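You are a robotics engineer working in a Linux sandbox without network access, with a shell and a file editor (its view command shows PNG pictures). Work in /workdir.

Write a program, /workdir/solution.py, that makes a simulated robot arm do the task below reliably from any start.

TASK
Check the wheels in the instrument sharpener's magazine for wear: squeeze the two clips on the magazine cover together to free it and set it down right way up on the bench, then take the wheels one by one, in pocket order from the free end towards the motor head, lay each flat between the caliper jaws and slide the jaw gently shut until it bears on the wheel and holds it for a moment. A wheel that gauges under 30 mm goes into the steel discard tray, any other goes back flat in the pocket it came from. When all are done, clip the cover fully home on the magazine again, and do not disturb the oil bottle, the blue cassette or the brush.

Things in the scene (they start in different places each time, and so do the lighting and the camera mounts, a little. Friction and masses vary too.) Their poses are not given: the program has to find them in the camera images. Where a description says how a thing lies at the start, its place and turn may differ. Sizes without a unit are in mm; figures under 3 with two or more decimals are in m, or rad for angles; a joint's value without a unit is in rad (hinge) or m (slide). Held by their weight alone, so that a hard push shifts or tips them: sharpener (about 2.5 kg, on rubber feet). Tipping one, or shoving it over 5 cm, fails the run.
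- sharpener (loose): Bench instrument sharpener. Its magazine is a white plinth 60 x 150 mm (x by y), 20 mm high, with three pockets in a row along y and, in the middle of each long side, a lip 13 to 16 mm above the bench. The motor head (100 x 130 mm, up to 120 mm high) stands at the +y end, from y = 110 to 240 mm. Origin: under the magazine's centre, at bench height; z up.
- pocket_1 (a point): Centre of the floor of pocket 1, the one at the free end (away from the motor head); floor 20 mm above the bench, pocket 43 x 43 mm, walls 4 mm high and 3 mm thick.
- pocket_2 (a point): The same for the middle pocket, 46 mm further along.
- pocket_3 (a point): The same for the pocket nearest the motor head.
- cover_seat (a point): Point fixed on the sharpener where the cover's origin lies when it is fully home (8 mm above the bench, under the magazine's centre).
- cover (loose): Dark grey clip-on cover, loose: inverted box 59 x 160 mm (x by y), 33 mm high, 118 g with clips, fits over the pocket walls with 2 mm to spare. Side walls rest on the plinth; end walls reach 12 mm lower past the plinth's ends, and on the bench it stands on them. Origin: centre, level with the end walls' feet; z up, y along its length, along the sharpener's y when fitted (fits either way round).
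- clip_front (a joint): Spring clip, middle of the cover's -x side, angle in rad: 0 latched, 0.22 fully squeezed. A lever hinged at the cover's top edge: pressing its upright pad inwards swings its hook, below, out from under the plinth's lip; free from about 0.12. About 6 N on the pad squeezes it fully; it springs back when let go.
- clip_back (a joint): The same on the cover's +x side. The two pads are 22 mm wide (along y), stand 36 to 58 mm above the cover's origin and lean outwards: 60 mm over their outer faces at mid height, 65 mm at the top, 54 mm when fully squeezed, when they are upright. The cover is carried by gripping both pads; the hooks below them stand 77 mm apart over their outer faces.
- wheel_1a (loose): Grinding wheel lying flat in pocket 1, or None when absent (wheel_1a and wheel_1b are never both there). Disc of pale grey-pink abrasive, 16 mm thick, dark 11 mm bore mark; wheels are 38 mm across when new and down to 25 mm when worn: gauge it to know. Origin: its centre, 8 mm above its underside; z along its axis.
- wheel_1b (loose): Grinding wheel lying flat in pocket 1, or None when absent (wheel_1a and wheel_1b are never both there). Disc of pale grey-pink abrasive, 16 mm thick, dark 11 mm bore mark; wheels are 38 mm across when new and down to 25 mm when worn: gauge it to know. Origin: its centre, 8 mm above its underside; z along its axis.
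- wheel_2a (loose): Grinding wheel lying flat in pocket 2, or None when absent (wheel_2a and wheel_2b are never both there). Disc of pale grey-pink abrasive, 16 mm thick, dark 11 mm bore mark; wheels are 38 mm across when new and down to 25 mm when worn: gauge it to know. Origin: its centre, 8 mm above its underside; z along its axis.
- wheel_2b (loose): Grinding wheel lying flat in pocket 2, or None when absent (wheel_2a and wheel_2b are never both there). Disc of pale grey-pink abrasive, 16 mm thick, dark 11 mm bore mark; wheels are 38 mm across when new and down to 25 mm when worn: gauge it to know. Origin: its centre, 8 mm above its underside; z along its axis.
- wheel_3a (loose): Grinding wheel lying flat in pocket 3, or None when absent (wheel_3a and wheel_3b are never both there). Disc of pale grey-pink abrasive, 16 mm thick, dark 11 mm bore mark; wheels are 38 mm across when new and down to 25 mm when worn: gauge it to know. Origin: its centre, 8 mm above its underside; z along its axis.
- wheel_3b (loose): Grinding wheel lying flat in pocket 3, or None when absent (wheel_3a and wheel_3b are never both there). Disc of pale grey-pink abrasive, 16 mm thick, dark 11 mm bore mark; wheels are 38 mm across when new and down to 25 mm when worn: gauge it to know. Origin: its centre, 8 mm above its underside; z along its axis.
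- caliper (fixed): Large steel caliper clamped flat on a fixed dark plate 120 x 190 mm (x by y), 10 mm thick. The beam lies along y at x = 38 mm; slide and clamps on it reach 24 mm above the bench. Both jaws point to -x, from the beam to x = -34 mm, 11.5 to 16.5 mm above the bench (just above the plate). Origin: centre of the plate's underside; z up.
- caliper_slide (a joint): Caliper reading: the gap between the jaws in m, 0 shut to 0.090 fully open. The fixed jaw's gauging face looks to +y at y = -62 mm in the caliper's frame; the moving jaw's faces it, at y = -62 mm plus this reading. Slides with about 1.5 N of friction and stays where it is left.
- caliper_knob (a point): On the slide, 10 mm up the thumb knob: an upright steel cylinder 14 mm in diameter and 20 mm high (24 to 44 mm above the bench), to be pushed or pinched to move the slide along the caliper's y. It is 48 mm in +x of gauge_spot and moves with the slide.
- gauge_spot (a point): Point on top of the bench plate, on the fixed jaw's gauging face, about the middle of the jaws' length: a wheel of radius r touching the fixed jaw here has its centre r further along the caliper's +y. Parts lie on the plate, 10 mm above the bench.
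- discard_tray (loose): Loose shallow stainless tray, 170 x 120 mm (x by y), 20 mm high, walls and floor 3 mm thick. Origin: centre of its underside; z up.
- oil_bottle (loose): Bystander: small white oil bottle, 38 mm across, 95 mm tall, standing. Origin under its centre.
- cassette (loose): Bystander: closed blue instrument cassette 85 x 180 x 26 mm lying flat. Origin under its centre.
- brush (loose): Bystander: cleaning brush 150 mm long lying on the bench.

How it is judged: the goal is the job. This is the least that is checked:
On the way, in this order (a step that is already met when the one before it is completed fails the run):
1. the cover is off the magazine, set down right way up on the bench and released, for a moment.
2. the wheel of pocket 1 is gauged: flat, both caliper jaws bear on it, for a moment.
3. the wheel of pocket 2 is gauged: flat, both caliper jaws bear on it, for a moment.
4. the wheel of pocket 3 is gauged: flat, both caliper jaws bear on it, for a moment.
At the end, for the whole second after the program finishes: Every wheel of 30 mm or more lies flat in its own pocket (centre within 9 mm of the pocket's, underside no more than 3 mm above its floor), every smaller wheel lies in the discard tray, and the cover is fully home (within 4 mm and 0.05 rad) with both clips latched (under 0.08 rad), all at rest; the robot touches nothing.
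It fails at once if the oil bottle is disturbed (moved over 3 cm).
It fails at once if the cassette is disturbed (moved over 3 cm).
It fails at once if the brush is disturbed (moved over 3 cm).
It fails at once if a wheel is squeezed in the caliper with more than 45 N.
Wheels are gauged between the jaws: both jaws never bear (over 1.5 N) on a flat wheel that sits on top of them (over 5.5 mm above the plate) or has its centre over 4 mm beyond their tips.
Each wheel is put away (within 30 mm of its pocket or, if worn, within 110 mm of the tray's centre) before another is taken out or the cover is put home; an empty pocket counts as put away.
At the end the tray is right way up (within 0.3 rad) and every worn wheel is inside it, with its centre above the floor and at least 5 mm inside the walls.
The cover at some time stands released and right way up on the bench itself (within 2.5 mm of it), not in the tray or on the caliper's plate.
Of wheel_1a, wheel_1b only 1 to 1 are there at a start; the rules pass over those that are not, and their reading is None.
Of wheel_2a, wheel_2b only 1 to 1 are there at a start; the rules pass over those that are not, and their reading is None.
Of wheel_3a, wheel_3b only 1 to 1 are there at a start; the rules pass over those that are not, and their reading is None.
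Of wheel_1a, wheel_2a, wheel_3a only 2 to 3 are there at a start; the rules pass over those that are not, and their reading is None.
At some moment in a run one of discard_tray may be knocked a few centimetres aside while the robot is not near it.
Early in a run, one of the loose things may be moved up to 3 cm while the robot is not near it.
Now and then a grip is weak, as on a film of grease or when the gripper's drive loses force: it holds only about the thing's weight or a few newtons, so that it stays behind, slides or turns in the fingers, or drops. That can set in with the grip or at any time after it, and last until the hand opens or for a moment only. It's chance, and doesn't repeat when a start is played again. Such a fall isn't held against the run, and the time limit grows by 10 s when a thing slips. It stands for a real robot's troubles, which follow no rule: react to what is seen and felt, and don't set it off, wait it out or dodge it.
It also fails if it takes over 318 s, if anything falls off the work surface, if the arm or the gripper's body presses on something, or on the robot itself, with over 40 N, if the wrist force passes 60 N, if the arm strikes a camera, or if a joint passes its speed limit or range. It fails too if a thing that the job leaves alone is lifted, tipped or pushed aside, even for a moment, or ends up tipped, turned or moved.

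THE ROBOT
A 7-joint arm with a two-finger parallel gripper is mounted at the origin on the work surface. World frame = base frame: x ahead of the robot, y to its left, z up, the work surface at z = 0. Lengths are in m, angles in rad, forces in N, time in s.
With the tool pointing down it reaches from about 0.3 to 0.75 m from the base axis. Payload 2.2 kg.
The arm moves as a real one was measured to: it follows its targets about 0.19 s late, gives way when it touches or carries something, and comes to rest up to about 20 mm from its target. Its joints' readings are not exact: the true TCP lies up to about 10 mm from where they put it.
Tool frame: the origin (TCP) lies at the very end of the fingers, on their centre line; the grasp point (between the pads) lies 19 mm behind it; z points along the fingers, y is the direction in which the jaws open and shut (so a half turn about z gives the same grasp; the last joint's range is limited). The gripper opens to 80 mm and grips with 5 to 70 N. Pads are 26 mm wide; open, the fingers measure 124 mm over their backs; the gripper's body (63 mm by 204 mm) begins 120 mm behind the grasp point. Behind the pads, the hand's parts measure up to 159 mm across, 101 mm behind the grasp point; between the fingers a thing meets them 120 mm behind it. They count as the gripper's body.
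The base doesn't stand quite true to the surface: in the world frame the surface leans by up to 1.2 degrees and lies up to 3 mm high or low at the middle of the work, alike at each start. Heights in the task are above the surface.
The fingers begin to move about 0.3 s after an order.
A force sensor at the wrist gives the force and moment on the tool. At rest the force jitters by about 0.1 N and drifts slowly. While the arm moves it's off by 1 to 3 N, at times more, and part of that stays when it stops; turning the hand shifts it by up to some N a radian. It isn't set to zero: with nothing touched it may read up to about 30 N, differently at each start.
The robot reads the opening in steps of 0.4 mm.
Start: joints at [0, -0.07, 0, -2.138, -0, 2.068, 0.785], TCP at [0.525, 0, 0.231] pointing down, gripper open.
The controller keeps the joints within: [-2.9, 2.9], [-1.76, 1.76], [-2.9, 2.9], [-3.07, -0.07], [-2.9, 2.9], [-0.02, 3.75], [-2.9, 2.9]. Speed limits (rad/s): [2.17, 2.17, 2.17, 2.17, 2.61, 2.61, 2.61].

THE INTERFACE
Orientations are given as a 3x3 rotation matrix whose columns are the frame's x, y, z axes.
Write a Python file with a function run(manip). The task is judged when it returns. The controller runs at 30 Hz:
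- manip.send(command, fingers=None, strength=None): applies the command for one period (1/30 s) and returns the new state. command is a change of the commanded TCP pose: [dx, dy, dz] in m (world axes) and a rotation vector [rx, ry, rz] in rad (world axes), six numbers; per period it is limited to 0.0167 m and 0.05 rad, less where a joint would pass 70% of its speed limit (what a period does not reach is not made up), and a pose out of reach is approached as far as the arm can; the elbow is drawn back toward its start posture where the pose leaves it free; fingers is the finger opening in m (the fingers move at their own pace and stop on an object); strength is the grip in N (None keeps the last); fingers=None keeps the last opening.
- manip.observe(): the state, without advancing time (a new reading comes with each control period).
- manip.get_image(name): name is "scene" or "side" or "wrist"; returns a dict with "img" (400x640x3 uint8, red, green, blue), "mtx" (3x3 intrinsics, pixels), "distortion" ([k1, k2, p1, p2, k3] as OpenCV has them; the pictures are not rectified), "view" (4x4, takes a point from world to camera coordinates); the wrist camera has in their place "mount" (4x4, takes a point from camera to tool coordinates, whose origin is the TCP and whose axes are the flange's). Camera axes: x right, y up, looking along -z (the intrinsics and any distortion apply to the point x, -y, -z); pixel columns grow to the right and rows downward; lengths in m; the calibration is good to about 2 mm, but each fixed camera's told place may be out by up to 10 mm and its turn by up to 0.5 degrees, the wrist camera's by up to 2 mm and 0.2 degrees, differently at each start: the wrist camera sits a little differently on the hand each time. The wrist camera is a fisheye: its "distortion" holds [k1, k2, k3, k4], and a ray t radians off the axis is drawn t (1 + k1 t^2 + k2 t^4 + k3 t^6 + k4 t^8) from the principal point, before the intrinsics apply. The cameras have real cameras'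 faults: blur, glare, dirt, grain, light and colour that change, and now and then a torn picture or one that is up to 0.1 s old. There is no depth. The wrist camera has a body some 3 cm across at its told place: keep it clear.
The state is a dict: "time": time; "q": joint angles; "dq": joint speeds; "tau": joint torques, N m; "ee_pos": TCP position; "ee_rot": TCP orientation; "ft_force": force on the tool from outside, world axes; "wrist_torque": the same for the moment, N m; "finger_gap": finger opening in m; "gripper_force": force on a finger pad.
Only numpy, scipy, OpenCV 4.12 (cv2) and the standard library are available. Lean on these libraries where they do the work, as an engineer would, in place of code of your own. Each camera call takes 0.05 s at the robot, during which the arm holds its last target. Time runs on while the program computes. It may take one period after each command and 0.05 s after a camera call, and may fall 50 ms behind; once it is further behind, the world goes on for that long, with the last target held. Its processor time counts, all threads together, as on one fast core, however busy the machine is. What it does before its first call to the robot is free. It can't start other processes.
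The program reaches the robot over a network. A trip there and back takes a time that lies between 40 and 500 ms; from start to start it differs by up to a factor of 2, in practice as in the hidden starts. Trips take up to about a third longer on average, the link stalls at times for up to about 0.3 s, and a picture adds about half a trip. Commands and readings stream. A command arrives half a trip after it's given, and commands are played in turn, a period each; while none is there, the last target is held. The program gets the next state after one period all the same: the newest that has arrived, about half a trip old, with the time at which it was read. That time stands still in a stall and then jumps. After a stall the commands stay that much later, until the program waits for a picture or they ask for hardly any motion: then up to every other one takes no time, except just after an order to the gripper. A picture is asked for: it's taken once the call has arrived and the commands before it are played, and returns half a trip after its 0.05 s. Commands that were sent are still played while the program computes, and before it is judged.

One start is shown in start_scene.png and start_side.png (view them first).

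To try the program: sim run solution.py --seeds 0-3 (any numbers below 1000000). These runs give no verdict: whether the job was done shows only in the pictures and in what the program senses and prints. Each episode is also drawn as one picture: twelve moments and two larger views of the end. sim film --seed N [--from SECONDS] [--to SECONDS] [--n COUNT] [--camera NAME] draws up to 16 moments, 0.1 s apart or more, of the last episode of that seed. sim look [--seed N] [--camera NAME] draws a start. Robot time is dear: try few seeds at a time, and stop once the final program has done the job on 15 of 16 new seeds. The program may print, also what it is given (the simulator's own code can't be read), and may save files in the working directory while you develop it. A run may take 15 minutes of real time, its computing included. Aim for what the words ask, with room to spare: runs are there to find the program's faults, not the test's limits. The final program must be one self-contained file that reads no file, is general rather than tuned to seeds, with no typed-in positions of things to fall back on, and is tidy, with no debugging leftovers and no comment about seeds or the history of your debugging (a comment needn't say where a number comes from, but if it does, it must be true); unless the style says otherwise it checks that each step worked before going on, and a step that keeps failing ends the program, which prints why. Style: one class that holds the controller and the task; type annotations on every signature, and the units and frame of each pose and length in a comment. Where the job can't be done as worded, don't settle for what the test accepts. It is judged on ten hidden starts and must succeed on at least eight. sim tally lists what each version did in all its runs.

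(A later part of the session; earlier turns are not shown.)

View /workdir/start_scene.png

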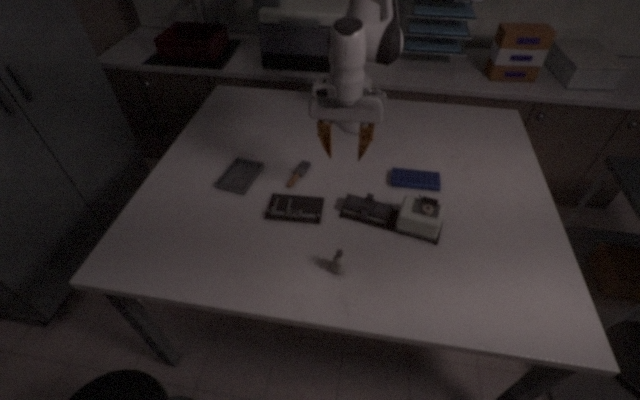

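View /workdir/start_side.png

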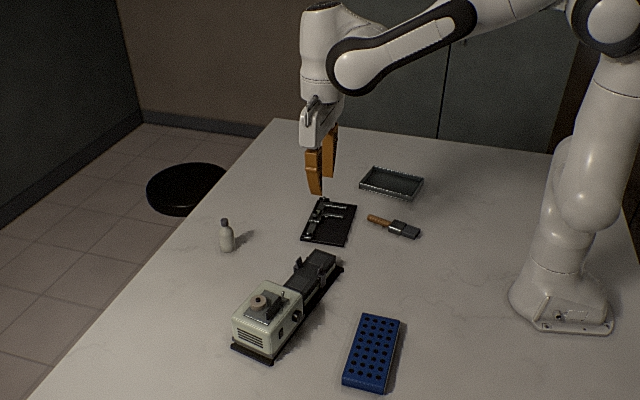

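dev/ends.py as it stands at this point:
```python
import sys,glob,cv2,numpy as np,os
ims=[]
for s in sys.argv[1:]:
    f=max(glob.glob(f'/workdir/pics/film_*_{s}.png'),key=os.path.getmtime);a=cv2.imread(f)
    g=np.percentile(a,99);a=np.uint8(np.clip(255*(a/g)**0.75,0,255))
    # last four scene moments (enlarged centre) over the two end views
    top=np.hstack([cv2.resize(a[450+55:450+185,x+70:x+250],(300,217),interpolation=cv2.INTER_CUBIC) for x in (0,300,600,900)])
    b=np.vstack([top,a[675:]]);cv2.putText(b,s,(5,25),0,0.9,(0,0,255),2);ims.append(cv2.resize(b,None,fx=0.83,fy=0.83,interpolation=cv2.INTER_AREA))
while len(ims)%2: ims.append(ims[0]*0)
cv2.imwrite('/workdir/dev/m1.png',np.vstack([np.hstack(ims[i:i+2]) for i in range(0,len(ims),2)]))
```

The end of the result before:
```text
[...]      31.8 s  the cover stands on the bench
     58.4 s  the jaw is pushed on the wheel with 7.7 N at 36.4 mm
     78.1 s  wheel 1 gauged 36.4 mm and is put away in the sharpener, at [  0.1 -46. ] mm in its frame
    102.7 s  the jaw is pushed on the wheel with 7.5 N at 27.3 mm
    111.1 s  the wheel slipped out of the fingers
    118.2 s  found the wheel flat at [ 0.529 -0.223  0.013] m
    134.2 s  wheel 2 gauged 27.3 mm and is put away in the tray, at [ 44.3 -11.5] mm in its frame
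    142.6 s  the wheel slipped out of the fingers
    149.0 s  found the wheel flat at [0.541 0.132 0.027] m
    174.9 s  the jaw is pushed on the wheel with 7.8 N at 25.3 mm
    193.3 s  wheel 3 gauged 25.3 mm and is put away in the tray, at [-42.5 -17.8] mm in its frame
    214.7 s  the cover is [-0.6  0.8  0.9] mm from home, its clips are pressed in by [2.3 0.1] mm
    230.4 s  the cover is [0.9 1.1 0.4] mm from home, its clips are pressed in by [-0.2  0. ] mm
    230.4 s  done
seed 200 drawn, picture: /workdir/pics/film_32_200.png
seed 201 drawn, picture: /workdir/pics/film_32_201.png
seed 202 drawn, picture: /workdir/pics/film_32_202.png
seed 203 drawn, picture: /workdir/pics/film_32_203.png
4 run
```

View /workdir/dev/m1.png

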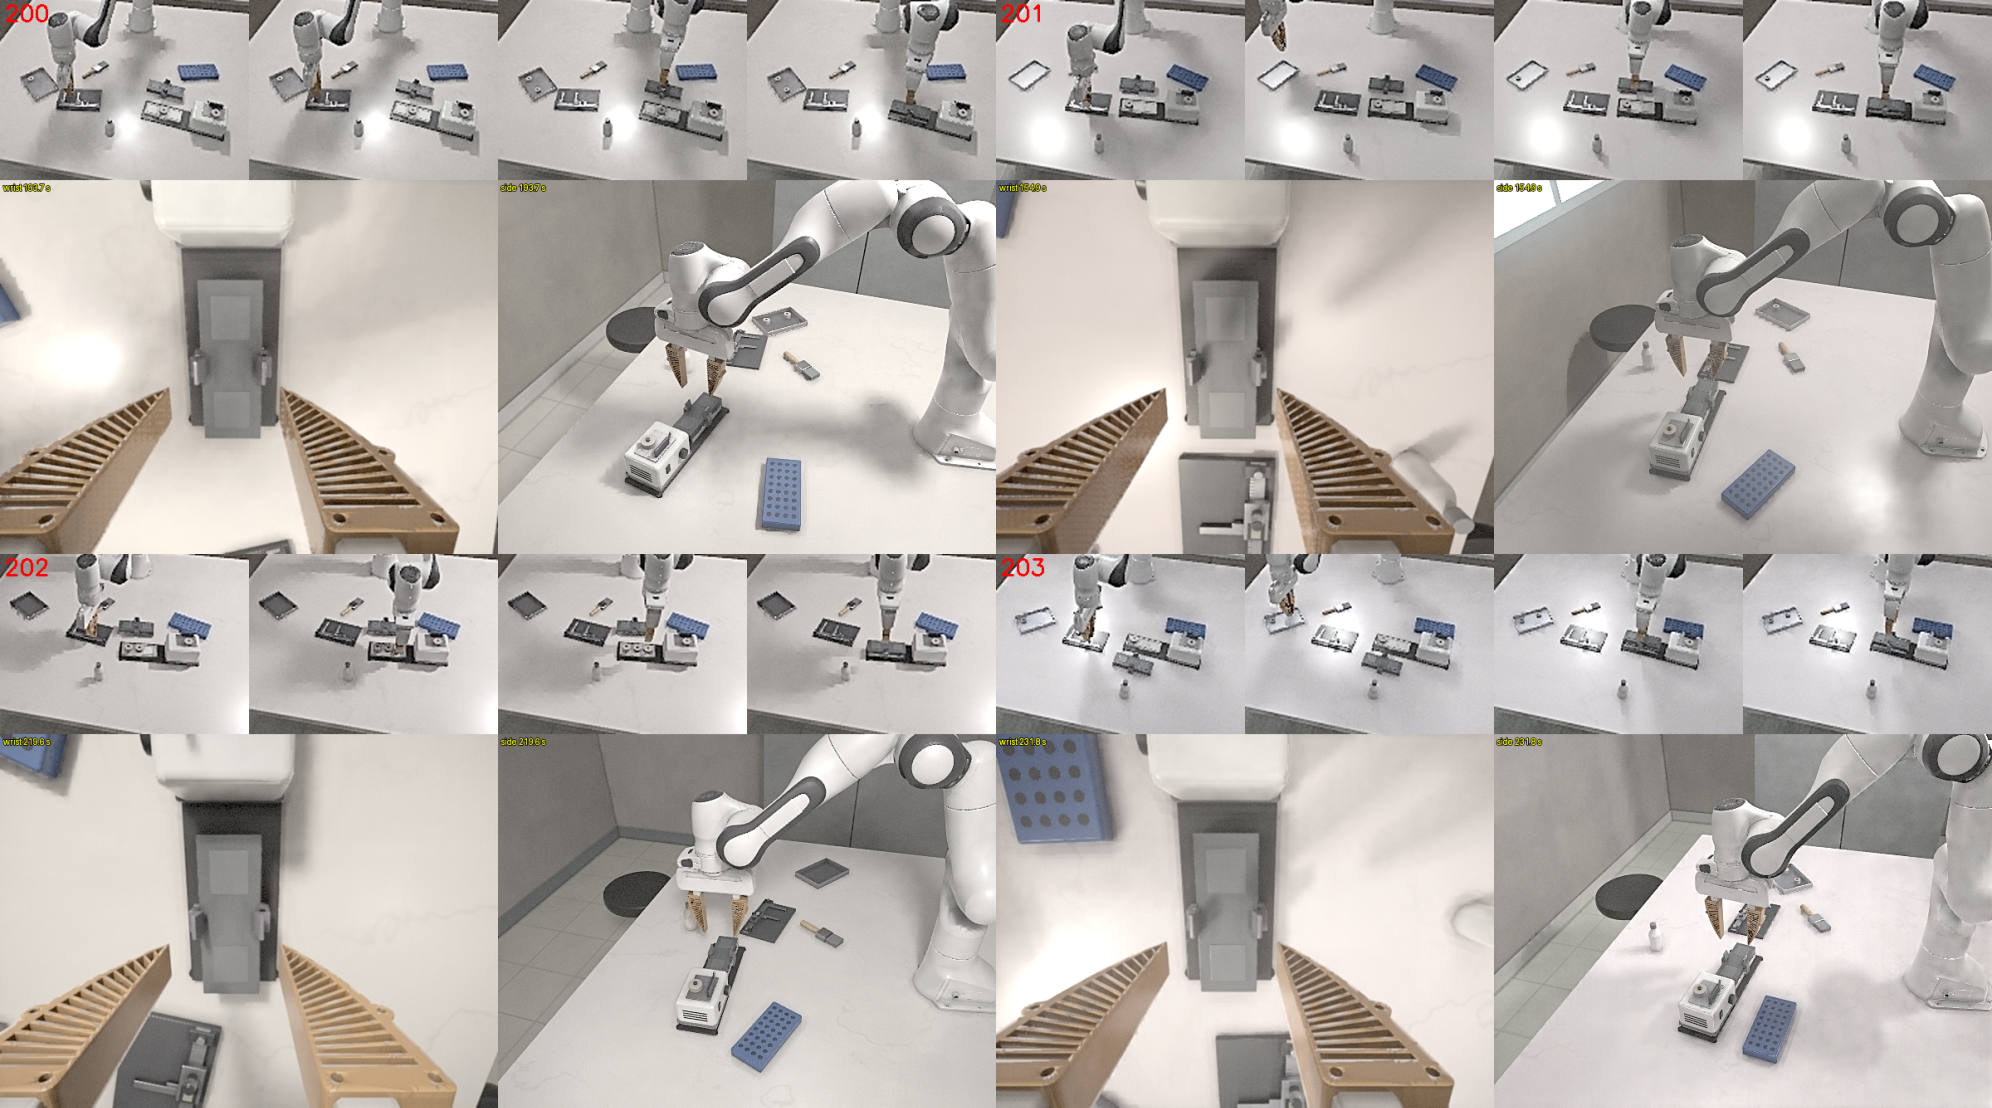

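```bash
cd /workdir; md5sum solution.py; sim run solution.py --seeds 204-207 | grep -v ' at \[.*turned'; python3 dev/ends.py 204 205 206 207
```

```text
0cb84febf995dd00fe86446f063803c8  solution.py
seed 204: ran (217.3 s, 4.56 s of it while the program computed)
  peaks (forces smoothed over 0.04 s; joint_speed as a share of its limit): {'wrist_N': 8.36, 'joint_speed': 0.58}
  printed:
     41.3 s  the cover stands on the bench
     67.2 s  the jaw is pushed on the wheel with 7.5 N at 36.5 mm
     86.8 s  wheel 1 gauged 36.5 mm and is put away in the sharpener, at [  0.3 -46. ] mm in its frame
    110.9 s  the jaw is pushed on the wheel with 7.6 N at 34.5 mm
    127.7 s  the wheel did not come all the way down
    134.9 s  found the wheel flat at [0.5   0.264 0.03 ] m
    147.9 s  wheel 2 gauged 34.5 mm and is put away in the sharpener, at [ 0.2 -0.2] mm in its frame
    172.0 s  the jaw is pushed on the wheel with 7.5 N at 38.5 mm
    191.7 s  wheel 3 gauged 38.5 mm and is put away in the sharpener, at [-0.5 46.3] mm in its frame
    215.9 s  the cover is [ 0.5 -0.6 -1.8] mm from home, its clips are pressed in by [ 0.  -0.6] mm
    215.9 s  done
seed 205: ran (199.32 s, 4.23 s of it while the program computed)
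  peaks (forces smoothed over 0.04 s; joint_speed as a share of its limit): {'wrist_N': 9.57, 'joint_speed': 0.54}
  printed:
     42.5 s  the cover stands on the bench
     69.2 s  the jaw is pushed on the wheel with 7.2 N at 36.3 mm
     88.5 s  wheel 1 gauged 36.3 mm and is put away in the sharpener, at [  1.  -46.3] mm in its frame
    112.4 s  the jaw is pushed on the wheel with 7.0 N at 34.3 mm
    131.7 s  wheel 2 gauged 34.3 mm and is put away in the sharpener, at [ 1.  -0.3] mm in its frame
    156.4 s  the jaw is pushed on the wheel with 6.9 N at 25.2 mm
    175.8 s  wheel 3 gauged 25.2 mm and is put away in the tray, at [-56.1 -21.6] mm in its frame
    197.9 s  the cover is [ 0.  -0.3 -1.3] mm from home, its clips are pressed in by [ 0.2 -0.6] mm
    197.9 s  done
seed 206: ran (197.38 s, 4.29 s of it while the program computed)
  peaks (forces smoothed over 0.04 s; joint_speed as a share of its limit): {'wrist_N': 9.35, 'joint_speed': 0.56}
  printed:
     40.6 s  the cover stands on the bench
     67.0 s  the jaw is pushed on the wheel with 7.9 N at 26.3 mm
     85.5 s  wheel 1 gauged 26.3 mm and is put away in the tray, at [-46.  -15.6] mm in its frame
    114.0 s  the jaw is pushed on the wheel with 7.7 N at 34.2 mm
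    133.1 s  wheel 2 gauged 34.2 mm and is put away in the sharpener, at [ 0.2 -0.1] mm in its frame
    157.9 s  the jaw is pushed on the wheel with 7.8 N at 38.4 mm
    177.1 s  wheel 3 gauged 38.4 mm and is put away in the sharpener, at [ 0.3 45.9] mm in its frame
    196.0 s  the cover is [1.  0.2 0.5] mm from home, its clips are pressed in by [-0.   0.3] mm
    196.0 s  done
seed 207: ran (272.08 s, 4.55 s of it while the program computed)
  peaks (forces smoothed over 0.04 s; joint_speed as a share of its limit): {'wrist_N': 10.02, 'joint_speed': 0.52}
  printed:
     39.4 s  the cover stands on the bench
     65.4 s  the jaw is pushed on the wheel with 7.5 N at 36.5 mm
     85.1 s  wheel 1 gauged 36.5 mm and is put away in the sharpener, at [  0.3 -46.2] mm in its frame
    109.3 s  the jaw is pushed on the wheel with 7.3 N at 27.3 mm
    128.2 s  wheel 2 gauged 27.3 mm and is put away in the tray, at [-45.1 -18.8] mm in its frame
    154.9 s  the jaw is pushed on the wheel with 6.9 N at 38.5 mm
    174.6 s  wheel 3 gauged 38.5 mm and is put away in the sharpener, at [-0.2 48.7] mm in its frame
    195.2 s  the cover is [ 0.3  0.7 -0.5] mm from home, its clips are pressed in by [0.4 1.6] mm
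    210.4 s  the cover is [ 0.3  1.2 -0.4] mm from home, its clips are pressed in by [0.4 1.6] mm
    225.4 s  the cover is [ 0.4  1.1 -0.6] mm from home, its clips are pressed in by [0.4 1.7] mm
    243.2 s  the cover is [ 0.2  0.9 -0.5] mm from home, its clips are pressed in by [0.4 1.7] mm
    258.7 s  the cover is [ 0.5  1.  -0.5] mm from home, its clips are pressed in by [0.3 1.8] mm
    270.7 s  stopped: cannot clip the cover home
seed 204 drawn, picture: /workdir/pics/film_36_204.png
seed 205 drawn, picture: /workdir/pics/film_36_205.png
seed 206 drawn, picture: /workdir/pics/film_36_206.png
seed 207 drawn, picture: /workdir/pics/film_36_207.png
4 run
```

View /workdir/dev/m1.png

```bash
cd /workdir; md5sum solution.py; sed -n 1,760p solution.py
```

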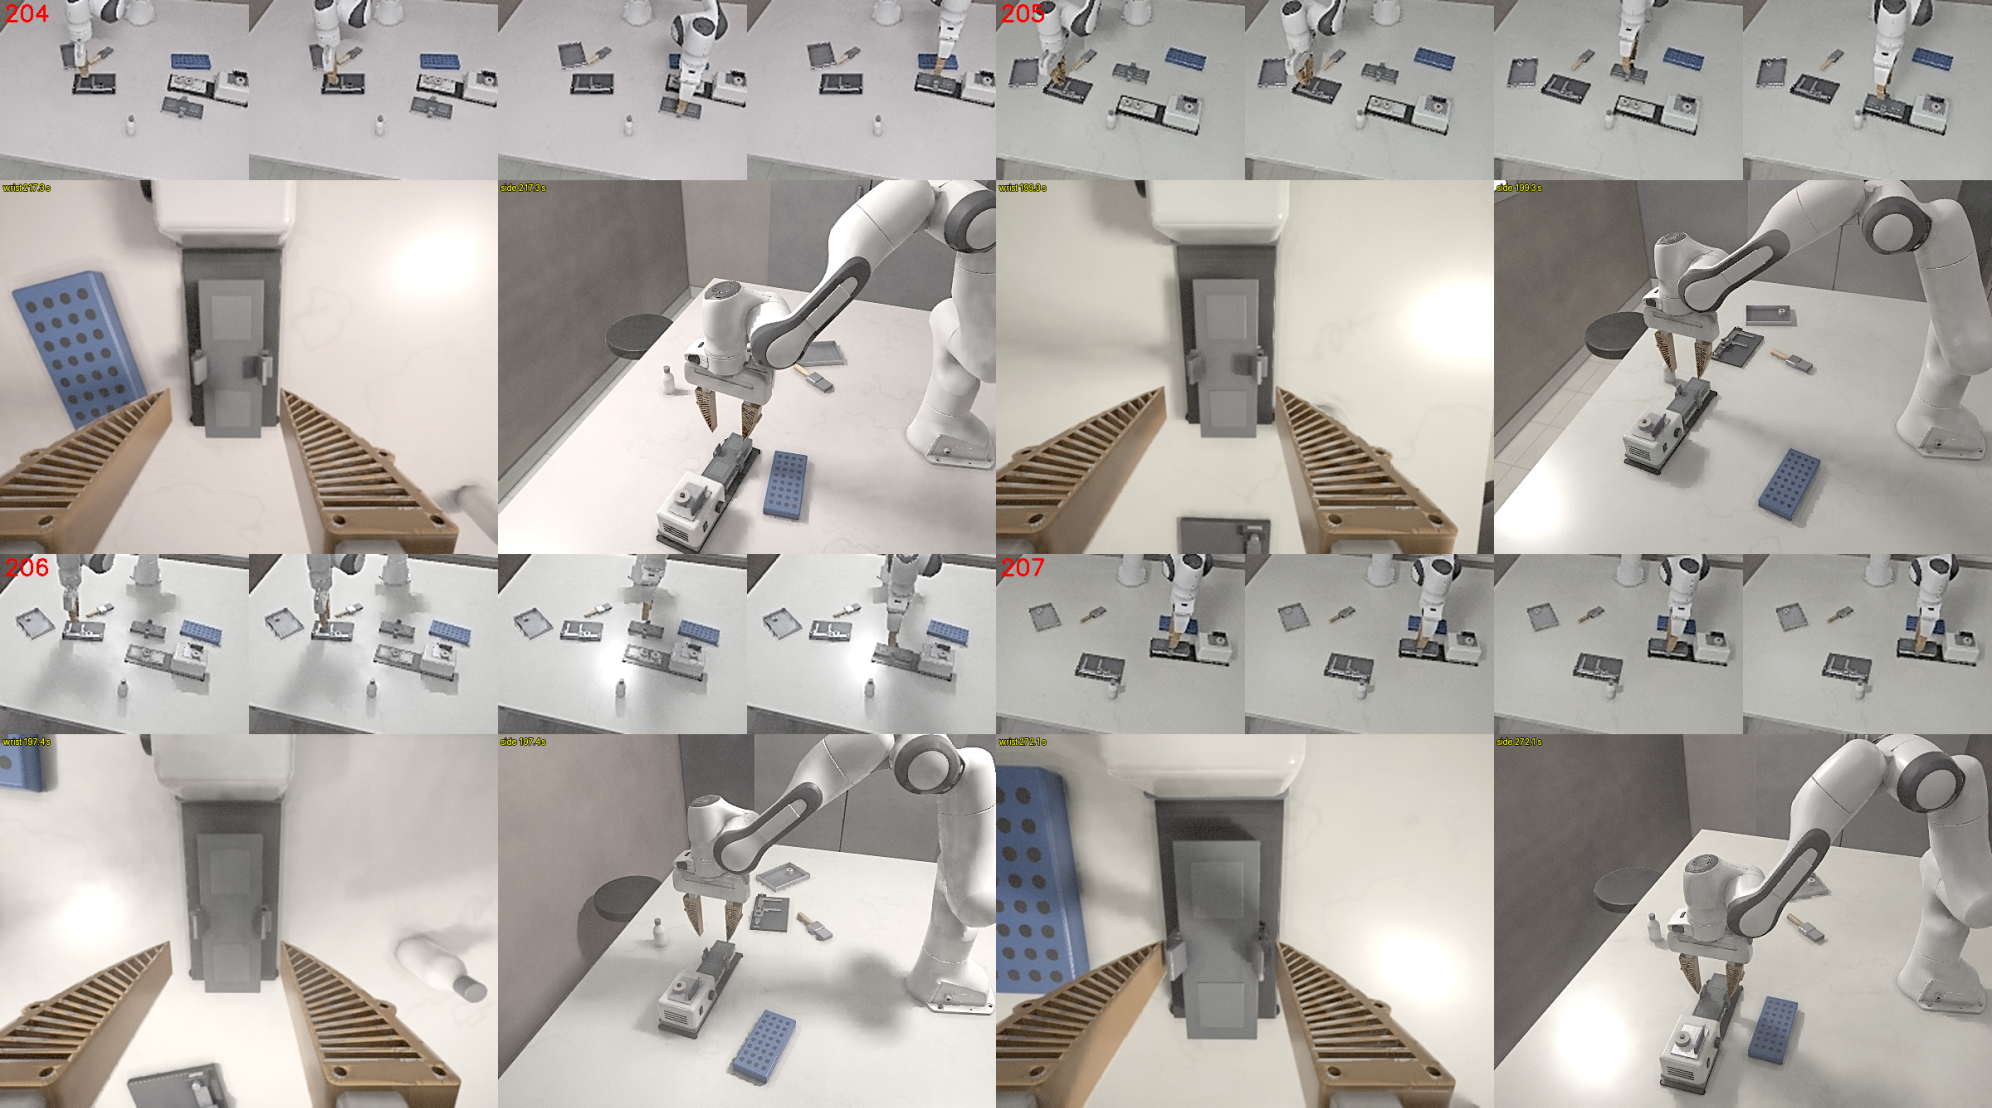

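```text
0cb84febf995dd00fe86446f063803c8  solution.py
"""Gauge the wheels of an instrument sharpener with a bench caliper.

Things are found by fitting the edges of their drawings to wrist camera pictures. Each is looked
at again from close by before it is touched, which cancels the error of the joint readings, and
once more afterwards to check the step.

Units are m, rad, N and s, except in the drawings and where a name ends in _MM or _mm; a point
given to `to_world` is in mm in the frame of the thing named with it. Other positions are in the
world frame.
A *pose* is [x, y, z, lean about x, lean about y, yaw] in the world frame. The hand's pose is that
of the TCP, with all angles zero when it points down as at the start. A thing's pose has a seventh
entry, its *size*: the caliper's reading, a wheel's radius or how far a clip is pressed in.
"""
from collections import deque
from typing import Any, NamedTuple, Sequence

import cv2
import numpy as np
from scipy.ndimage import binary_dilation, binary_opening
from scipy.spatial.transform import Rotation

Array = np.ndarray
MM = 1e-3
PERIOD = 1 / 30
UP = np.array([0.0, 0.0, 1.0])
FLIP = np.diag([1.0, -1.0, -1.0, 1.0])  # half turn about x

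# A rectified wrist picture: RGB, brightness, 1 where nothing on the hand hides the scene, the
# least relative slope of `tone` per pixel that counts as an edge, camera-to-world (OpenCV axes).
View = NamedTuple("View", [("colour", Array), ("tone", Array), ("clear", Array),
                           ("noise", float), ("camera", Array)])
# Samples of a thing's level edges, in its own frame (m): place, direction (the inside is to the
# left), motion per unit of size, contrast (+1 brighter inside, -1 darker, 0 either) and height of
# the wall below. `solids` are its boxes [x0, x1, y0, y1, z0, z1, y motion per unit of size].
Shape = NamedTuple("Shape", [("point", Array), ("along", Array), ("shift", Array),
                             ("sign", Array), ("wall", Array), ("solids", Array)])
# A thing's pose, the share (0 to 1) of its edges found there, and how strongly (0 to 1) they show.
Fit = NamedTuple("Fit", [("pose", Array), ("score", float), ("contrast", float)])
# Where a wheel lies: the name of the thing under it and its centre in that thing's frame (mm).
Place = NamedTuple("Place", [("thing", str), ("spot_mm", Sequence[float])])


# -------------------------------------------------------------------------------------------------
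# Drawings: mm, in each thing's own frame


def line(corners: Sequence[Sequence[float]], z: float, sign: int, wall: float = 0.0,
         shift: Sequence[float] = (0, 0)) -> Array:
    """Edge samples along a level polyline (mm) that has the thing's inside to its left."""
    rows = []
    for start, end in zip(np.array(corners[:-1], float), np.array(corners[1:], float)):
        length = np.linalg.norm(end - start)
        count = max(1, round(length / 3))
        for share in (np.arange(count) + 0.5) / count:
            rows.append([*(start + share * (end - start)) * MM, z * MM, *(end - start) / length, 0,
                         *shift, 0, sign, wall * MM])
    return np.array(rows, float)


def frame(x0: float, x1: float, y0: float, y1: float, z: float, sign: int, wall: float = 0.0,
          shift: Sequence[float] = (0, 0)) -> Array:
    """Edge samples round a level rectangle (mm)."""
    return line([(x0, y0), (x1, y0), (x1, y1), (x0, y1), (x0, y0)], z, sign, wall, shift)


def ring(radius: float, z: float, sign: int, wall: float = 0.0, grows: bool = False) -> Array:
    """Edge samples round a level circle (mm) about the z axis; the size may add to its radius."""
    angles = np.linspace(0, 2 * np.pi, 28, endpoint=False) + 0.1
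    return np.array([[radius * MM * c, radius * MM * s, z * MM, -s, c, 0,
                      grows * c, grows * s, 0, sign, wall * MM]
                     for c, s in zip(np.cos(angles), np.sin(angles))])


def drawing(edges: Sequence[Array], solids: Sequence[Sequence[float]] = ()) -> Shape:
    """A shape from edge samples and boxes (mm, with a last entry of 1 for one on the slide)."""
    rows = np.vstack(edges)
    boxes = np.array(solids, float).reshape(-1, 7) * ([MM] * 6 + [1])
    return Shape(rows[:, 0:3], rows[:, 3:6], rows[:, 6:9], rows[:, 9], rows[:, 10], boxes)


def cover_edges(lift: float) -> list[Array]:
    """The cover's top and its two lighter panels, with its origin raised by `lift` (mm)."""
    top = lift + 33
    return [line([(29.5, 20), (29.5, 80), (-29.5, 80), (-29.5, 20)], top, 0, 21),
            line([(-29.5, -20), (-29.5, -80), (29.5, -80), (29.5, -20)], top, 0, 21),
            frame(-17.7, 17.7, 26.3, 65.6, top + 2, 1),
            frame(-17.7, 17.7, -65.6, -26.3, top + 2, 1)]


def cover_solids(lift: float) -> list[list[float]]:
    """The cover's box and its two clips, with its origin raised by `lift` (mm)."""
    return [[-29.5, 29.5, -80, 80, lift, lift + 33, 0], [25, 43, -15, 15, lift, lift + 58, 0],
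            [-43, -25, -15, 15, lift, lift + 58, 0]]


BASE_EDGES = [line([(-50, 105), (-50, -68)], 4.6, -1, 3), line([(50, -68), (50, 105)], 4.6, -1, 3),
              line([(-47, -85), (47, -85)], 4.6, -1, 3)]
SKIRT_EDGES = [line([(-40, y), (40, y)], 32, 1) for y in (107.5, 109.5)]  # round the motor head
HEAD_SOLID = [-52, 52, 110, 242, 0, 120, 0]
BASE_SOLIDS = [[-50, 50, -85, 245, 0, 4.6, 0], HEAD_SOLID]
PLINTH_EDGES = [line([(30, 16), (30, 75), (-30, 75), (-30, 16)], 20, 1, 15),
                line([(-30, -16), (-30, -75)], 20, 1, 15), line([(30, -75), (30, -16)], 20, 1, 15),
                line([(30, 75.1), (-30, 75.1)], 4.6, 1)]
# The lips' short ends count threefold: in some views little else fixes the place along y.
# Seen from the motor head's side, the outline is the top of one end and the foot of the other.
LIP_EDGES = 3 * [edge for x in (-32.3, 32.3) for edge in (
    line([(x - 1, -12.3), (x + 1, -12.3)], 16, 1), line([(x + 1, 12), (x - 1, 12)], 13, 1))]
PLINTH_SOLIDS = [[-31, 31, -76.5, 75, 0, 20, 0], [21.5, 24.5, -70.5, 70.5, 20, 24, 0],
                 [-24.5, -21.5, -70.5, 70.5, 20, 24, 0], [-24.5, 24.5, 67.5, 70.5, 20, 24, 0],
                 [-24.5, 24.5, -70.5, -67.5, 20, 24, 0]]
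SLIDE_EDGES = [line([(22, -45), (8, -45), (8, -52), (-34, -52), (-34, -62), (22, -62)],
                    16.5, 1, 5, (0, 1)),
               line([(53, -62), (53, -7)], 24, 1, 12, (0, 1)),
               line([(23, -7), (23, -44)], 24, 1, 12, (0, 1)),
               frame(27, 49, -61, -35, 24.5, -1, 0, (0, 1)),
               frame(32, 44, -57, -39, 25.5, 1, 0, (0, 1))]
PLATE_EDGES = [frame(-60, 60, -95, 95, 10, -1, 10),
               line([(28, -62), (-34, -62), (-34, -72), (8, -72), (8, -79), (22, -79)], 16.5, 1, 5),
               line([(47, -77), (47, 77)], 16.5, 1, 5), line([(29, 77), (29, -60)], 16.5, 1, 5)]
CALIPER_SOLIDS = [[-60, 60, -95, 95, 0, 10, 0], [29, 47, -79, 79, 10, 16.5, 0],
                  [-34, 29, -72, -62, 10, 16.5, 0], [-34, 29, -62, -52, 10, 16.5, 1],
                  [23, 53, -62, -7, 10, 24, 1], [31, 45, -29, -15, 24, 44, 1],
                  [23, 53, -95, -79, 10, 24, 0], [23, 53, 79, 95, 10, 24, 0]]

COVER = drawing(cover_edges(0), cover_solids(0))
CLIP = drawing([frame(28.8, 31.8, -11, 11, 58, 1, 0, (-1, 0))])  # top of the pad on the +x side
CLOSED_SHARPENER = drawing(BASE_EDGES + cover_edges(8), BASE_SOLIDS + cover_solids(8))
OPEN_SHARPENER = drawing(BASE_EDGES + PLINTH_EDGES + LIP_EDGES, BASE_SOLIDS + PLINTH_SOLIDS)
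SHARPENER_BASE = drawing(BASE_EDGES + SKIRT_EDGES)  # what shows past a cover held over it
MOTOR_HEAD = drawing(SKIRT_EDGES, [HEAD_SOLID])
CALIPER = drawing(PLATE_EDGES + SLIDE_EDGES, CALIPER_SOLIDS)
PLATE = drawing(PLATE_EDGES, CALIPER_SOLIDS)
SLIDE = drawing(SLIDE_EDGES)
# The steel tray is mostly darker than the bench, but not where it mirrors a lamp.
TRAY = drawing([frame(-83.5, 83.5, -58.5, 58.5, 20, sign) for sign in (-1, 0)],
               [[-85, 85, -60, 60, 0, 3, 0],
                [82, 85, -60, 60, 0, 20, 0], [-85, -82, -60, 60, 0, 20, 0],
                [-85, 85, 57, 60, 0, 20, 0], [-85, 85, -60, -57, 0, 20, 0]])
CASSETTE = drawing([frame(-90, 90, -42.5, 42.5, 26, -1)], [[-90, 90, -42.5, 42.5, 0, 26, 0]])
BORE = drawing([ring(5.5, 8, -1)])
WHEEL = drawing([ring(5.5, 8, -1), ring(0, 8, 0, 16, True)], [[-17, 17, -17, 17, -8, 8, 0]])
# A wheel on its rim, from above: its axis lies along x.
STANDING_WHEEL = drawing([
    line([(8, 0), (-8, 0)], 0, 1, 0, (0, 1)), line([(-8, 11), (-8, -11)], 6, 1),
    line([(-8, 0), (8, 0)], 0, 1, 0, (0, -1)), line([(8, -11), (8, 11)], 6, 1)])
SHAPES = {"sharpener": OPEN_SHARPENER, "caliper": PLATE, "tray": TRAY, "cover": COVER,
          "cassette": CASSETTE}

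# A finger's thickness against the distance from its tip, and half its width (mm, tool frame).
FINGER_PROFILE_MM = [(1.5, 0), (6.5, 10), (11.5, 20), (16, 30), (20, 40), (26, 60), (39, 82),
                     (42, 125)]
FINGER_HALF_WIDTH_MM = 13


# -------------------------------------------------------------------------------------------------
# Geometry


def matrix(pose: Array) -> Array:
    """The 4x4 transform, own frame to world, of a pose."""
    result = np.eye(4)
    turn = cv2.Rodrigues(pose[5] * UP)[0]
    result[:3, :3] = cv2.Rodrigues(np.array([pose[3], pose[4], 0.0]))[0] @ turn
    result[:3, 3] = pose[:3]
    return result


def pose_of(transform: Array, near_yaw: float) -> Array:
    """The pose of a 4x4 transform, with the yaw that lies nearest `near_yaw`."""
    normal = transform[:3, 2]
    lean = np.array([-normal[1], normal[0], 0.0]) / np.sinc(np.arccos(min(normal[2], 1)) / np.pi)
    turn = cv2.Rodrigues(-lean)[0] @ transform[:3, :3]
    yaw = near_yaw + wrap(np.arctan2(turn[1, 0], turn[0, 0]) - near_yaw)
    return np.array([*transform[:3, 3], lean[0], lean[1], yaw])


def level_pose(position: Array, yaw: float = 0.0, size: float = 0.0) -> Array:
    """The pose of a thing that lies level at a position (m, world)."""
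    return np.array([*position[:3], 0.0, 0.0, yaw, size])


def wrap(angle: float, period: float = 2 * np.pi) -> float:
    """The angle brought within half a period of zero."""
    return (angle + period / 2) % period - period / 2


def heading(yaw: float) -> Array:
    """The level unit vector (world axes) at a yaw."""
    return np.array([np.cos(yaw), np.sin(yaw), 0.0])


def apply(transform: Array, points: Array) -> Array:
    """Points (m, last axis xyz) carried by a 4x4 transform."""
    return points @ transform[:3, :3].T + transform[:3, 3]


def to_world(pose: Array, point_mm: Sequence[float]) -> Array:
    """World position (m) of a point given in mm in a thing's frame."""
    return apply(matrix(pose), np.array(point_mm, float) * MM)


def to_local_mm(pose: Array, point: Array) -> Array:
    """Position in mm in a thing's frame of a world point (m)."""
    return apply(np.linalg.inv(matrix(pose)), point[..., :3]) / MM


def limits_of(box: Array, size: float) -> Array:
    """The low and the high corner (m, own frame) of one of a shape's solids."""
    return box[:6].reshape(3, 2).T + [0, box[6] * size, 0]


def height_under(things: Sequence[tuple[Shape, Array]], points: Array) -> Array:
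    """Height (m, world) of the highest solid of the posed shapes at each point's x and y."""
    heights = np.full(len(points), -np.inf)
    for shape, pose in things:
        local = to_local_mm(pose, points) * MM
        for low, high in (limits_of(box, pose[6]) for box in shape.solids):
            over = np.all((local[:, :2] > low[:2]) & (local[:, :2] < high[:2]), axis=1)
            heights[over] = np.maximum(heights[over], pose[2] + high[2])
    return heights


def triangulate(sightings: Sequence[tuple[Array, Array]]) -> Array:
    """The point (m, world) nearest to lines of sight, each given by two of its points."""
    rays = [(seen - eye) / np.linalg.norm(seen - eye) for eye, seen in sightings]
    across = [np.eye(3) - np.outer(ray, ray) for ray in rays]
    return np.linalg.solve(sum(across), sum(a @ eye for a, (eye, _) in zip(across, sightings)))


# -------------------------------------------------------------------------------------------------
# Vision

PINHOLE = np.array([[419.0, 0.0, 449.5], [0.0, 419.0, 279.5], [0.0, 0.0, 1.0]])  # px, rectified
PICTURE_SIZE = (900, 560)  # px, holds the whole fisheye picture
GOOD_FIT = 0.55
FAINT_EDGE = 0.08  # relative change of brightness per pixel or grid step that counts half
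# How far the seven entries of a pose may be out (m and rad, one standard deviation).
LEVEL = (0.01, 0.01, 0.004, 0.002, 0.002, 0.03, 0)
LEANING = (0.01, 0.01, 0.004, 0.02, 0.02, 0.03, 0)
ASKEW = (0.01, 0.01, 0.015, 0.2, 0.2, 0.1, 0)
SIDEWAYS = (0.003, 0.003, 0, 0, 0, 0, 0)


def project(camera: Array, points: Array) -> Array:
    """Pixels in the rectified picture of points (m) in the frame that `camera` is given in."""
    rays = (points - camera[:3, 3]) @ camera[:3, :3] @ PINHOLE.T
    return rays[..., :2] / np.maximum(rays[..., 2:], 0.01)


def hide(clear: Array, camera: Array, corners: Array) -> None:
    """Blank a convex body, given by its corners (m, the frame of `camera`), in a view's mask."""
    hull = cv2.convexHull(project(camera, corners).round().astype(np.int32))
    cv2.fillConvexPoly(clear, hull, 0)
    cv2.polylines(clear, [hull], True, 0, 7)


def without(view: View, things: Sequence[tuple[Shape, Array]]) -> View:
    """A view with the solids of some posed shapes blanked in its mask."""
    clear = view.clear.copy()
    for shape, pose in things:
        for low, high in (limits_of(box, pose[6]) for box in shape.solids):
            corners = np.array(np.meshgrid(*zip(low, high))).reshape(3, 8).T
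            hide(clear, view.camera, apply(matrix(pose), corners))
    return view._replace(clear=clear)


def make_view(picture: dict[str, Any], maps: tuple[Array, Array], tool: Array, mount: Array,
              gap: float) -> View:
    """Rectify a wrist picture and mask the fingers, which are `gap` (m) apart.

    `tool` is tool-to-world and `mount` is camera-to-tool (OpenCV axes).
    """
    colour = cv2.remap(picture["img"], *maps, cv2.INTER_CUBIC, borderMode=cv2.BORDER_REPLICATE)
    inside = np.pad(np.ones(np.array(picture["img"].shape[:2]) - 6, np.uint8), 3)
    clear = cv2.remap(inside, *maps, cv2.INTER_NEAREST)
    for side in (-1, 1):
        hide(clear, mount, MM * np.array([
            [x, side * (gap / MM / 2 + y), -back] for thickness, back in FINGER_PROFILE_MM
            for x in (-FINGER_HALF_WIDTH_MM, FINGER_HALF_WIDTH_MM) for y in (0, thickness)]))
    grey = cv2.cvtColor(colour, cv2.COLOR_RGB2GRAY).astype(np.float32)
    tone = cv2.GaussianBlur(grey, (0, 0), 0.7) + 20
    grain = np.median(np.abs(np.diff(np.log(tone[100:300:4, 150:750]))))
    return View(colour, tone, clear, max(0.008, 3.5 * float(grain)), tool @ mount)


def flatten(view: View, image: Array, pose: Array, z: float, half: Array, step: float) -> Array:
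    """Resample an image onto the plane at height z (m) in a pose's frame.

    The result has `step` m per pixel and reaches `half` pixels each way; x runs along its rows.
< truncated lines 291-491 >
...float, half: Array, step: float) -> Array:
    """Which cells of a grid that `flatten` makes have a strong edge in some view.

    Above the bench, an edge counts only if every view of the place has one near it.
    """
    marked, bare = np.zeros((2, *(2 * half[::-1] + 1)), bool)
    for view in views:
        shown = cv2.erode(flatten(view, view.clear, origin, z, half, step), np.ones((11, 11))) > 0
        smooth = np.log(cv2.GaussianBlur(view.colour, (0, 0), 1.6).astype(np.float32) + 20)
        contrast = cv2.morphologyEx(flatten(view, smooth, origin, z, half, step),
                                    cv2.MORPH_GRADIENT, np.ones((3, 3))).max(2)
        marked |= shown & (contrast > 0.2)
        bare |= shown & (cv2.dilate(contrast, np.ones((9, 9))) < 0.12) & (z > 0)
    return marked & ~bare


def room_for_cover(blocked: Array, clips: float, step: float) -> Array:
    """Distance (m) from the cover to the nearest blocked cell, with its centre on each cell.

    The cells are `step` (m) apart; the clips are taken to measure `clips` (m) across.
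    """
    room = cv2.distanceTransform(np.uint8(~blocked), cv2.DIST_L2, 5) * step
    box, middle = (cv2.erode(room, np.ones((round(y / step) | 1, round(x / step) | 1)))
                   for x, y in ((0.06, 0.16), (clips, 0.034)))
    return np.minimum(box, middle)


def plan_parking(views: Sequence[View], things: Sequence[tuple[Shape, Array]],
                 origin: Array) -> tuple[Array, bool]:
    """A pose for the cover on bare bench, and whether only low things lie on the way there.

    `things` are the known ones, and `origin` is the sharpener's pose.
    """
    step, half = 4 * MM, np.array([125, 125])
    cells = np.dstack(np.meshgrid(*(np.arange(-n, n + 1) for n in half)))
    places = apply(matrix(origin), np.pad(cells * step, ((0, 0), (0, 0), (0, 1))))
    heights = height_under(things, places.reshape(-1, 3)).reshape(places.shape[:2])
    known = np.isfinite(heights)
    unseen = sum(flatten(view, view.clear, origin, 0, half, step) for view in views) == 0
    rest = [without(view, things) for view in views]
    # The white bottle may show by its cap alone.
    caps = map_edges(rest, origin, 0.088, half, step) & ~binary_dilation(known, iterations=6)
    tall = binary_dilation(binary_opening(caps, np.ones((2, 2))) | unseen, iterations=3)
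    tall_room = room_for_cover(tall | (heights > 0.08), 0.13, step)  # with the open fingers
    room = room_for_cover(known | map_edges(rest, origin, 0, half, step), 0.084, step)
    room = np.minimum(room, tall_room)
    way = (np.linspace(0.1, 1, 10).reshape(-1, 1, 1, 1) * cells).round().astype(int) + half
    low_way = tall_room[way[..., 1], way[..., 0]].min(0) > 0.01
    radius, distance = np.linalg.norm(places[..., :2], axis=2), np.linalg.norm(cells, axis=2) * step
    merit = np.minimum(room, 0.04) + 0.02 * low_way - 0.05 * distance
    merit[(room < 0.012) | (radius < 0.33) | (radius > 0.72) | (distance > 0.42)] = -np.inf
    best = np.unravel_index(np.argmax(merit), merit.shape)
    if np.isinf(merit[best]):
        raise RuntimeError("there is no room on the bench for the cover")
    return level_pose(places[best], origin[5]), bool(low_way[best])


# -------------------------------------------------------------------------------------------------
# The arm

# Modified Denavit-Hartenberg rows (a in m, d in m, alpha in rad).
LINKS = [(0, 0.333, 0), (0, 0, -np.pi / 2), (0, 0.316, np.pi / 2), (0.0825, 0, np.pi / 2),
         (-0.0825, 0.384, -np.pi / 2), (0, 0, np.pi / 2), (0.088, 0, np.pi / 2)]
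FLANGE_LENGTH, TOOL_LENGTH = 0.107, 0.2053  # m along the last axis: to the flange, on to the TCP
# The arm is drawn to its target by a spring in each joint and one at the flange, against dry
# friction and some steady loads. The figures were fitted to its readings in test moves.
JOINT_SPRING = np.diag([40.0, 30, 50, 25, 35, 25, 10])  # N m/rad
FLANGE_SPRING = np.diag([400.0, 400, 400, 15, 15, 15])  # N/m and N m/rad
JOINT_FRICTION = np.array([0.55, 1.18, 0.45, 0.92, 0.6, 0.85, 0.43])  # N m
JOINT_LOAD = np.array([-0.05, -0.66, 0.19, 0.12, 0.02, 0.07, 0.13])  # N m
HAND_WEIGHT = 1.5  # N, the part of it that the arm does not carry by itself
HAND_MOMENT = np.array([-0.37, -0.12, 0])  # N m, weight times its place in the tool frame
ARM_DELAY = 7  # periods from a command to the first reading that shows it
ARM_LAG = 0.19  # s
JOINT_STEP = 0.62 * PERIOD * np.array([2.17] * 4 + [2.61] * 3)  # rad, the most in one period
REACH = (0.28, 0.80)  # m from the base axis


def jacobians(joints: Array) -> tuple[Array, Array]:
    """The 6x7 Jacobians (world axes) of the TCP and of the flange."""
    link, axes, origins = np.eye(4), [], []
    for (a, d, alpha), angle in zip(LINKS, joints):
        ca, sa, c, s = np.cos(alpha), np.sin(alpha), np.cos(angle), np.sin(angle)
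        link = link @ np.array([[c, -s, 0, a], [s * ca, c * ca, -sa, -d * sa],
                                [s * sa, c * sa, ca, d * ca], [0, 0, 0, 1]])
        axes.append(link[:3, 2])
        origins.append(link[:3, 3])
    tcp, flange = (np.hstack([np.cross(axes, origins[-1] + length * axes[-1] - origins), axes]).T
                   for length in (FLANGE_LENGTH + TOOL_LENGTH, FLANGE_LENGTH))
    return tcp, flange


def reachable_yaw(position: Array, yaw: float) -> float:
    """The hand's yaw at a position (m, world), less half a turn if the last joint needs that."""
    middle = np.arctan2(position[1], position[0]) + np.pi / 4
    offset = wrap(yaw - middle)
    return middle + (offset if abs(offset) < 2.78 else wrap(offset, np.pi))


def within_reach(position: Array) -> Array:
    """The nearest position (m, world) that the hand reaches with ease."""
    radius = np.hypot(*position[:2])
    return np.array([*position[:2] * np.clip(radius, 0.32, 0.73) / radius, position[2]])


def base_axes(position: Array) -> Array:
    """The outward and the sideways direction from the base (columns, world xy) at a position."""
    x, y = position[:2] / np.hypot(*position[:2])
    return np.array([[x, -y], [y, x]])


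# -------------------------------------------------------------------------------------------------
# The task

WORN_BELOW = 0.030  # m, caliper reading
SURVEY_POSITIONS = ((0.33, 0.02, 0.38), (0.47, 0.24, 0.37), (0.61, 0.04, 0.36),
                    (0.48, -0.37, 0.36))  # m, world, TCP
TRAVEL_HEIGHT = 0.118  # m, TCP above the bench: a carried wheel clears the oil bottle
HOVER = 0.045  # m, TCP above a wheel's centre while looking at it
POCKETS = [Place("sharpener", (0, y, 28)) for y in (-46, 0, 46)]
TRAY_PLACES = [Place("tray", (x, y, 11)) for x, y in ((0, 14), (-44, -14), (44, -14))]
GAUGE_PLACE = Place("caliper", (-10, -39, 18))  # a new wheel lies 4 mm off the fixed jaw
# How far (m) above its place a wheel may touch down. It may have slid in the fingers, or have met
# a pocket's wall or another wheel; that it is clear of the caliper's jaws shows in the picture.
EARLY_TOUCH = {"sharpener": 0.0015, "tray": 0.007, "caliper": 0.010}
NEW_RADIUS = 0.019  # m
JAW_OPEN, JAW_OPEN_ENOUGH = 0.056, 0.048  # m, caliper readings
WHEEL_GRIP_DEPTH = 0.0085  # m, fingertips below a wheel's top
TIPPING_LEAN = 0.75  # rad; the smallest wheel falls flat from 0.57
COVER_GRIP_MM = (0, 0, 41)  # TCP in the cover's frame
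# Heights (m) of the carried cover's origin: over the wheels and the knob, and over everything.
COVER_LOW, COVER_HIGH = 0.058, 0.135
FINGER_GIVE = 0.0033  # m: in a firm grip the gap reads short by about this
TRIES = 5


class WheelCheck:
    """The arm's controller and the wheel check that runs on it."""

    def __init__(self, manip: Any) -> None:
        self.manip = manip
        picture = manip.get_image("wrist")
        self.state = manip.observe()
        self.fresh = True  # whether the last period brought a new reading
        self.forces = deque([np.array(self.state["ft_force"])], maxlen=8)  # N, world axes
        # Hand poses as the joints read them (world frame, m and rad).
        self.reference = pose_of(self.tool_reading() @ FLIP, 0.0)  # where the hand should be
        self.command = self.reference  # the arm's target: the sum of the commands sent
        self.expected = self.reference  # the reference as late as the arm follows it
        self.in_transit = deque([self.reference] * ARM_DELAY, maxlen=ARM_DELAY)
        self.slip = np.zeros(7)  # share (-1 to 1) of each joint's friction being made up for
        self.bias = np.zeros(7)  # N m, further joint torque being made up for
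        # The gripper.
        self.opening, self.strength = 0.08, 20.0  # m, N
        self.held_gap: float | None = None  # m, finger gap when the present grip closed
        self.lost_at: Array | None = None  # m, world: the TCP when that grip came up empty
        # The camera.
        self.mount = picture["mount"] @ FLIP  # camera (OpenCV axes) to tool, m
        self.maps = cv2.fisheye.initUndistortRectifyMap(
            picture["mtx"], np.array(picture["distortion"], float), np.eye(3), PINHOLE,
            PICTURE_SIZE, cv2.CV_32FC1)
        # The lean (rad, about the base axes) that the joints read when the hand is square to the
        # bench, and the number of pictures it was taken from.
        self.lean, self.lean_count = np.zeros(2), 0
        # The scene: poses (world frame, m and rad) by name, as last seen.
        self.poses: dict[str, Array] = {}
        self.parking = np.zeros(7)  # pose for the cover while it is off
        self.carry_height = COVER_HIGH  # m, the cover's origin above the bench on its way there
        self.wheel = np.zeros(7)  # pose of the wheel that is being checked
        self.wheel_place: Place | None = None  # where it lies; None if it has gone astray
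        self.on_rim = False  # whether it was found standing
        self.grip_height = 0.0  # m, its centre above the TCP when it was last gripped
        self.other_wheels: list[Place] = []  # where the rest lie

    def say(self, text: str) -> None:
        """Print a line of the job's record."""
        print(f"{self.state['time']:5.1f} s  {text}")

    # ----- Moving -----

    def tool_reading(self) -> Array:
        """Tool-to-world as the joints read it."""
        tool = np.eye(4)
        tool[:3, :3], tool[:3, 3] = self.state["ee_rot"], self.state["ee_pos"]
        return tool

    def hand_reading(self) -> Array:
        """The hand's pose as the joints read it."""
        return pose_of(self.tool_reading() @ FLIP, self.reference[5])

    def tcp(self) -> Array:
        """The TCP's position (m, world)."""
        return np.array(self.state["ee_pos"])

    def tool(self) -> Array:
        """Tool-to-world with the lean error of the joint readings taken out."""
        tool = self.tool_reading()
        lean = base_axes(self.tcp()) @ self.lean
        tool[:3, :3] = Rotation.from_rotvec([*-lean, 0]).as_matrix() @ tool[:3, :3]
        return tool

    def bench(self) -> float:
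        """The bench's height (m, world) at the sharpener."""
        return self.poses["sharpener"][2]

    def send(self, change: Array) -> None:
        """Play one period with a change of the arm's target (m and rad, world axes)."""
        before = self.state["time"]
        self.state = self.manip.send(change, fingers=self.opening, strength=self.strength)
        self.fresh = self.state["time"] > before
        self.forces.append(np.array(self.state["ft_force"]))
        if (self.held_gap is not None and self.lost_at is None
                and self.state["finger_gap"] < max(self.held_gap / 2, self.held_gap - 0.01)):
            self.lost_at = self.tcp()

    def track(self, reference: Array, feedback: bool = True) -> None:
        """Servo for one period towards a hand pose, making up for the joints' friction."""
        velocity = (reference - self.reference) / PERIOD
        self.reference = reference
        expected_velocity = (self.in_transit[0] - self.expected) / ARM_LAG
        self.expected = self.expected + expected_velocity * PERIOD
        self.in_transit.append(reference)
        jacobian, flange = jacobians(self.state["q"])
        inverse = np.linalg.pinv(jacobian)
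        spring = JOINT_SPRING + flange.T @ FLANGE_SPRING @ flange
        # In fast moves the error tells more about the link's delay than about the arm.
        weight = feedback / (1 + (np.linalg.norm(expected_velocity[:3]) / 0.04) ** 2
                             + (expected_velocity[5] / 0.15) ** 2)
        error = weight * (self.expected - self.hand_reading())
        error_rate = weight * (expected_velocity - jacobian @ self.state["dq"])
        behind = inverse @ (error + 0.14 * error_rate) * self.fresh
        behind -= np.clip(behind, -6e-4, 6e-4)
        # Each joint is leant on the way it has to go, counting the elbow's drift, which leaves
        # the hand where it is. One that still stays behind gets more.
        drift = self.state["dq"] - inverse @ jacobian @ self.state["dq"]
        urge = behind + 0.2 * inverse @ velocity + 0.4 * drift
        self.slip = np.clip(self.slip + 1300 * PERIOD * urge, -1, 1)
        stuck = self.slip * behind > 0.98 * np.abs(behind)
        self.bias += PERIOD * (stuck * (spring @ behind) - 0.15 * self.bias)
        hand_load = (HAND_WEIGHT * flange[2]
                     + np.cross(self.state["ee_rot"] @ HAND_MOMENT, UP) @ flange[3:])
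        torque = 0.8 * JOINT_FRICTION * self.slip + self.bias + JOINT_LOAD + hand_load
        step = reference + jacobian @ np.linalg.solve(spring, torque) + 0.4 * error - self.command
        step /= max(1, np.abs(inverse @ step / JOINT_STEP).max(),
                    np.linalg.norm(step[:3]) / 0.016, np.linalg.norm(step[3:]) / 0.048)
        turn = matrix(self.command + step)[:3, :3] @ matrix(self.command)[:3, :3].T
        self.command = self.command + step
        self.send(np.concatenate([step[:3], Rotation.from_matrix(turn).as_rotvec()]))

    def wait(self, seconds: float) -> None:
        """Hold the arm's target, without correcting it."""
        for _ in range(round(seconds / PERIOD)):
            self.send(np.zeros(6))

    def stay_here(self) -> None:
        """Take the hand's present pose as the reference, as after a contact has moved it."""
        self.reference = self.expected = self.hand_reading()
        self.in_transit.extend([self.reference] * ARM_DELAY)

    def ease_off(self) -> None:
        """After a touch, stop pressing."""
        self.stay_here()
        self.slip[:] = 0
        for _ in range(4):
            self.track(self.reference, feedback=False)

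    def move(self, position: Array, yaw: float | None = None, lean: Sequence[float] = (0, 0),
             speed: float = 0.28) -> None:
        """Move the TCP straight to a position (m, world), at up to `speed` m/s."""
        if not REACH[0] < np.hypot(*position[:2]) < REACH[1]:
            raise RuntimeError(f"the place {np.round(position, 3)} m is out of reach")
```

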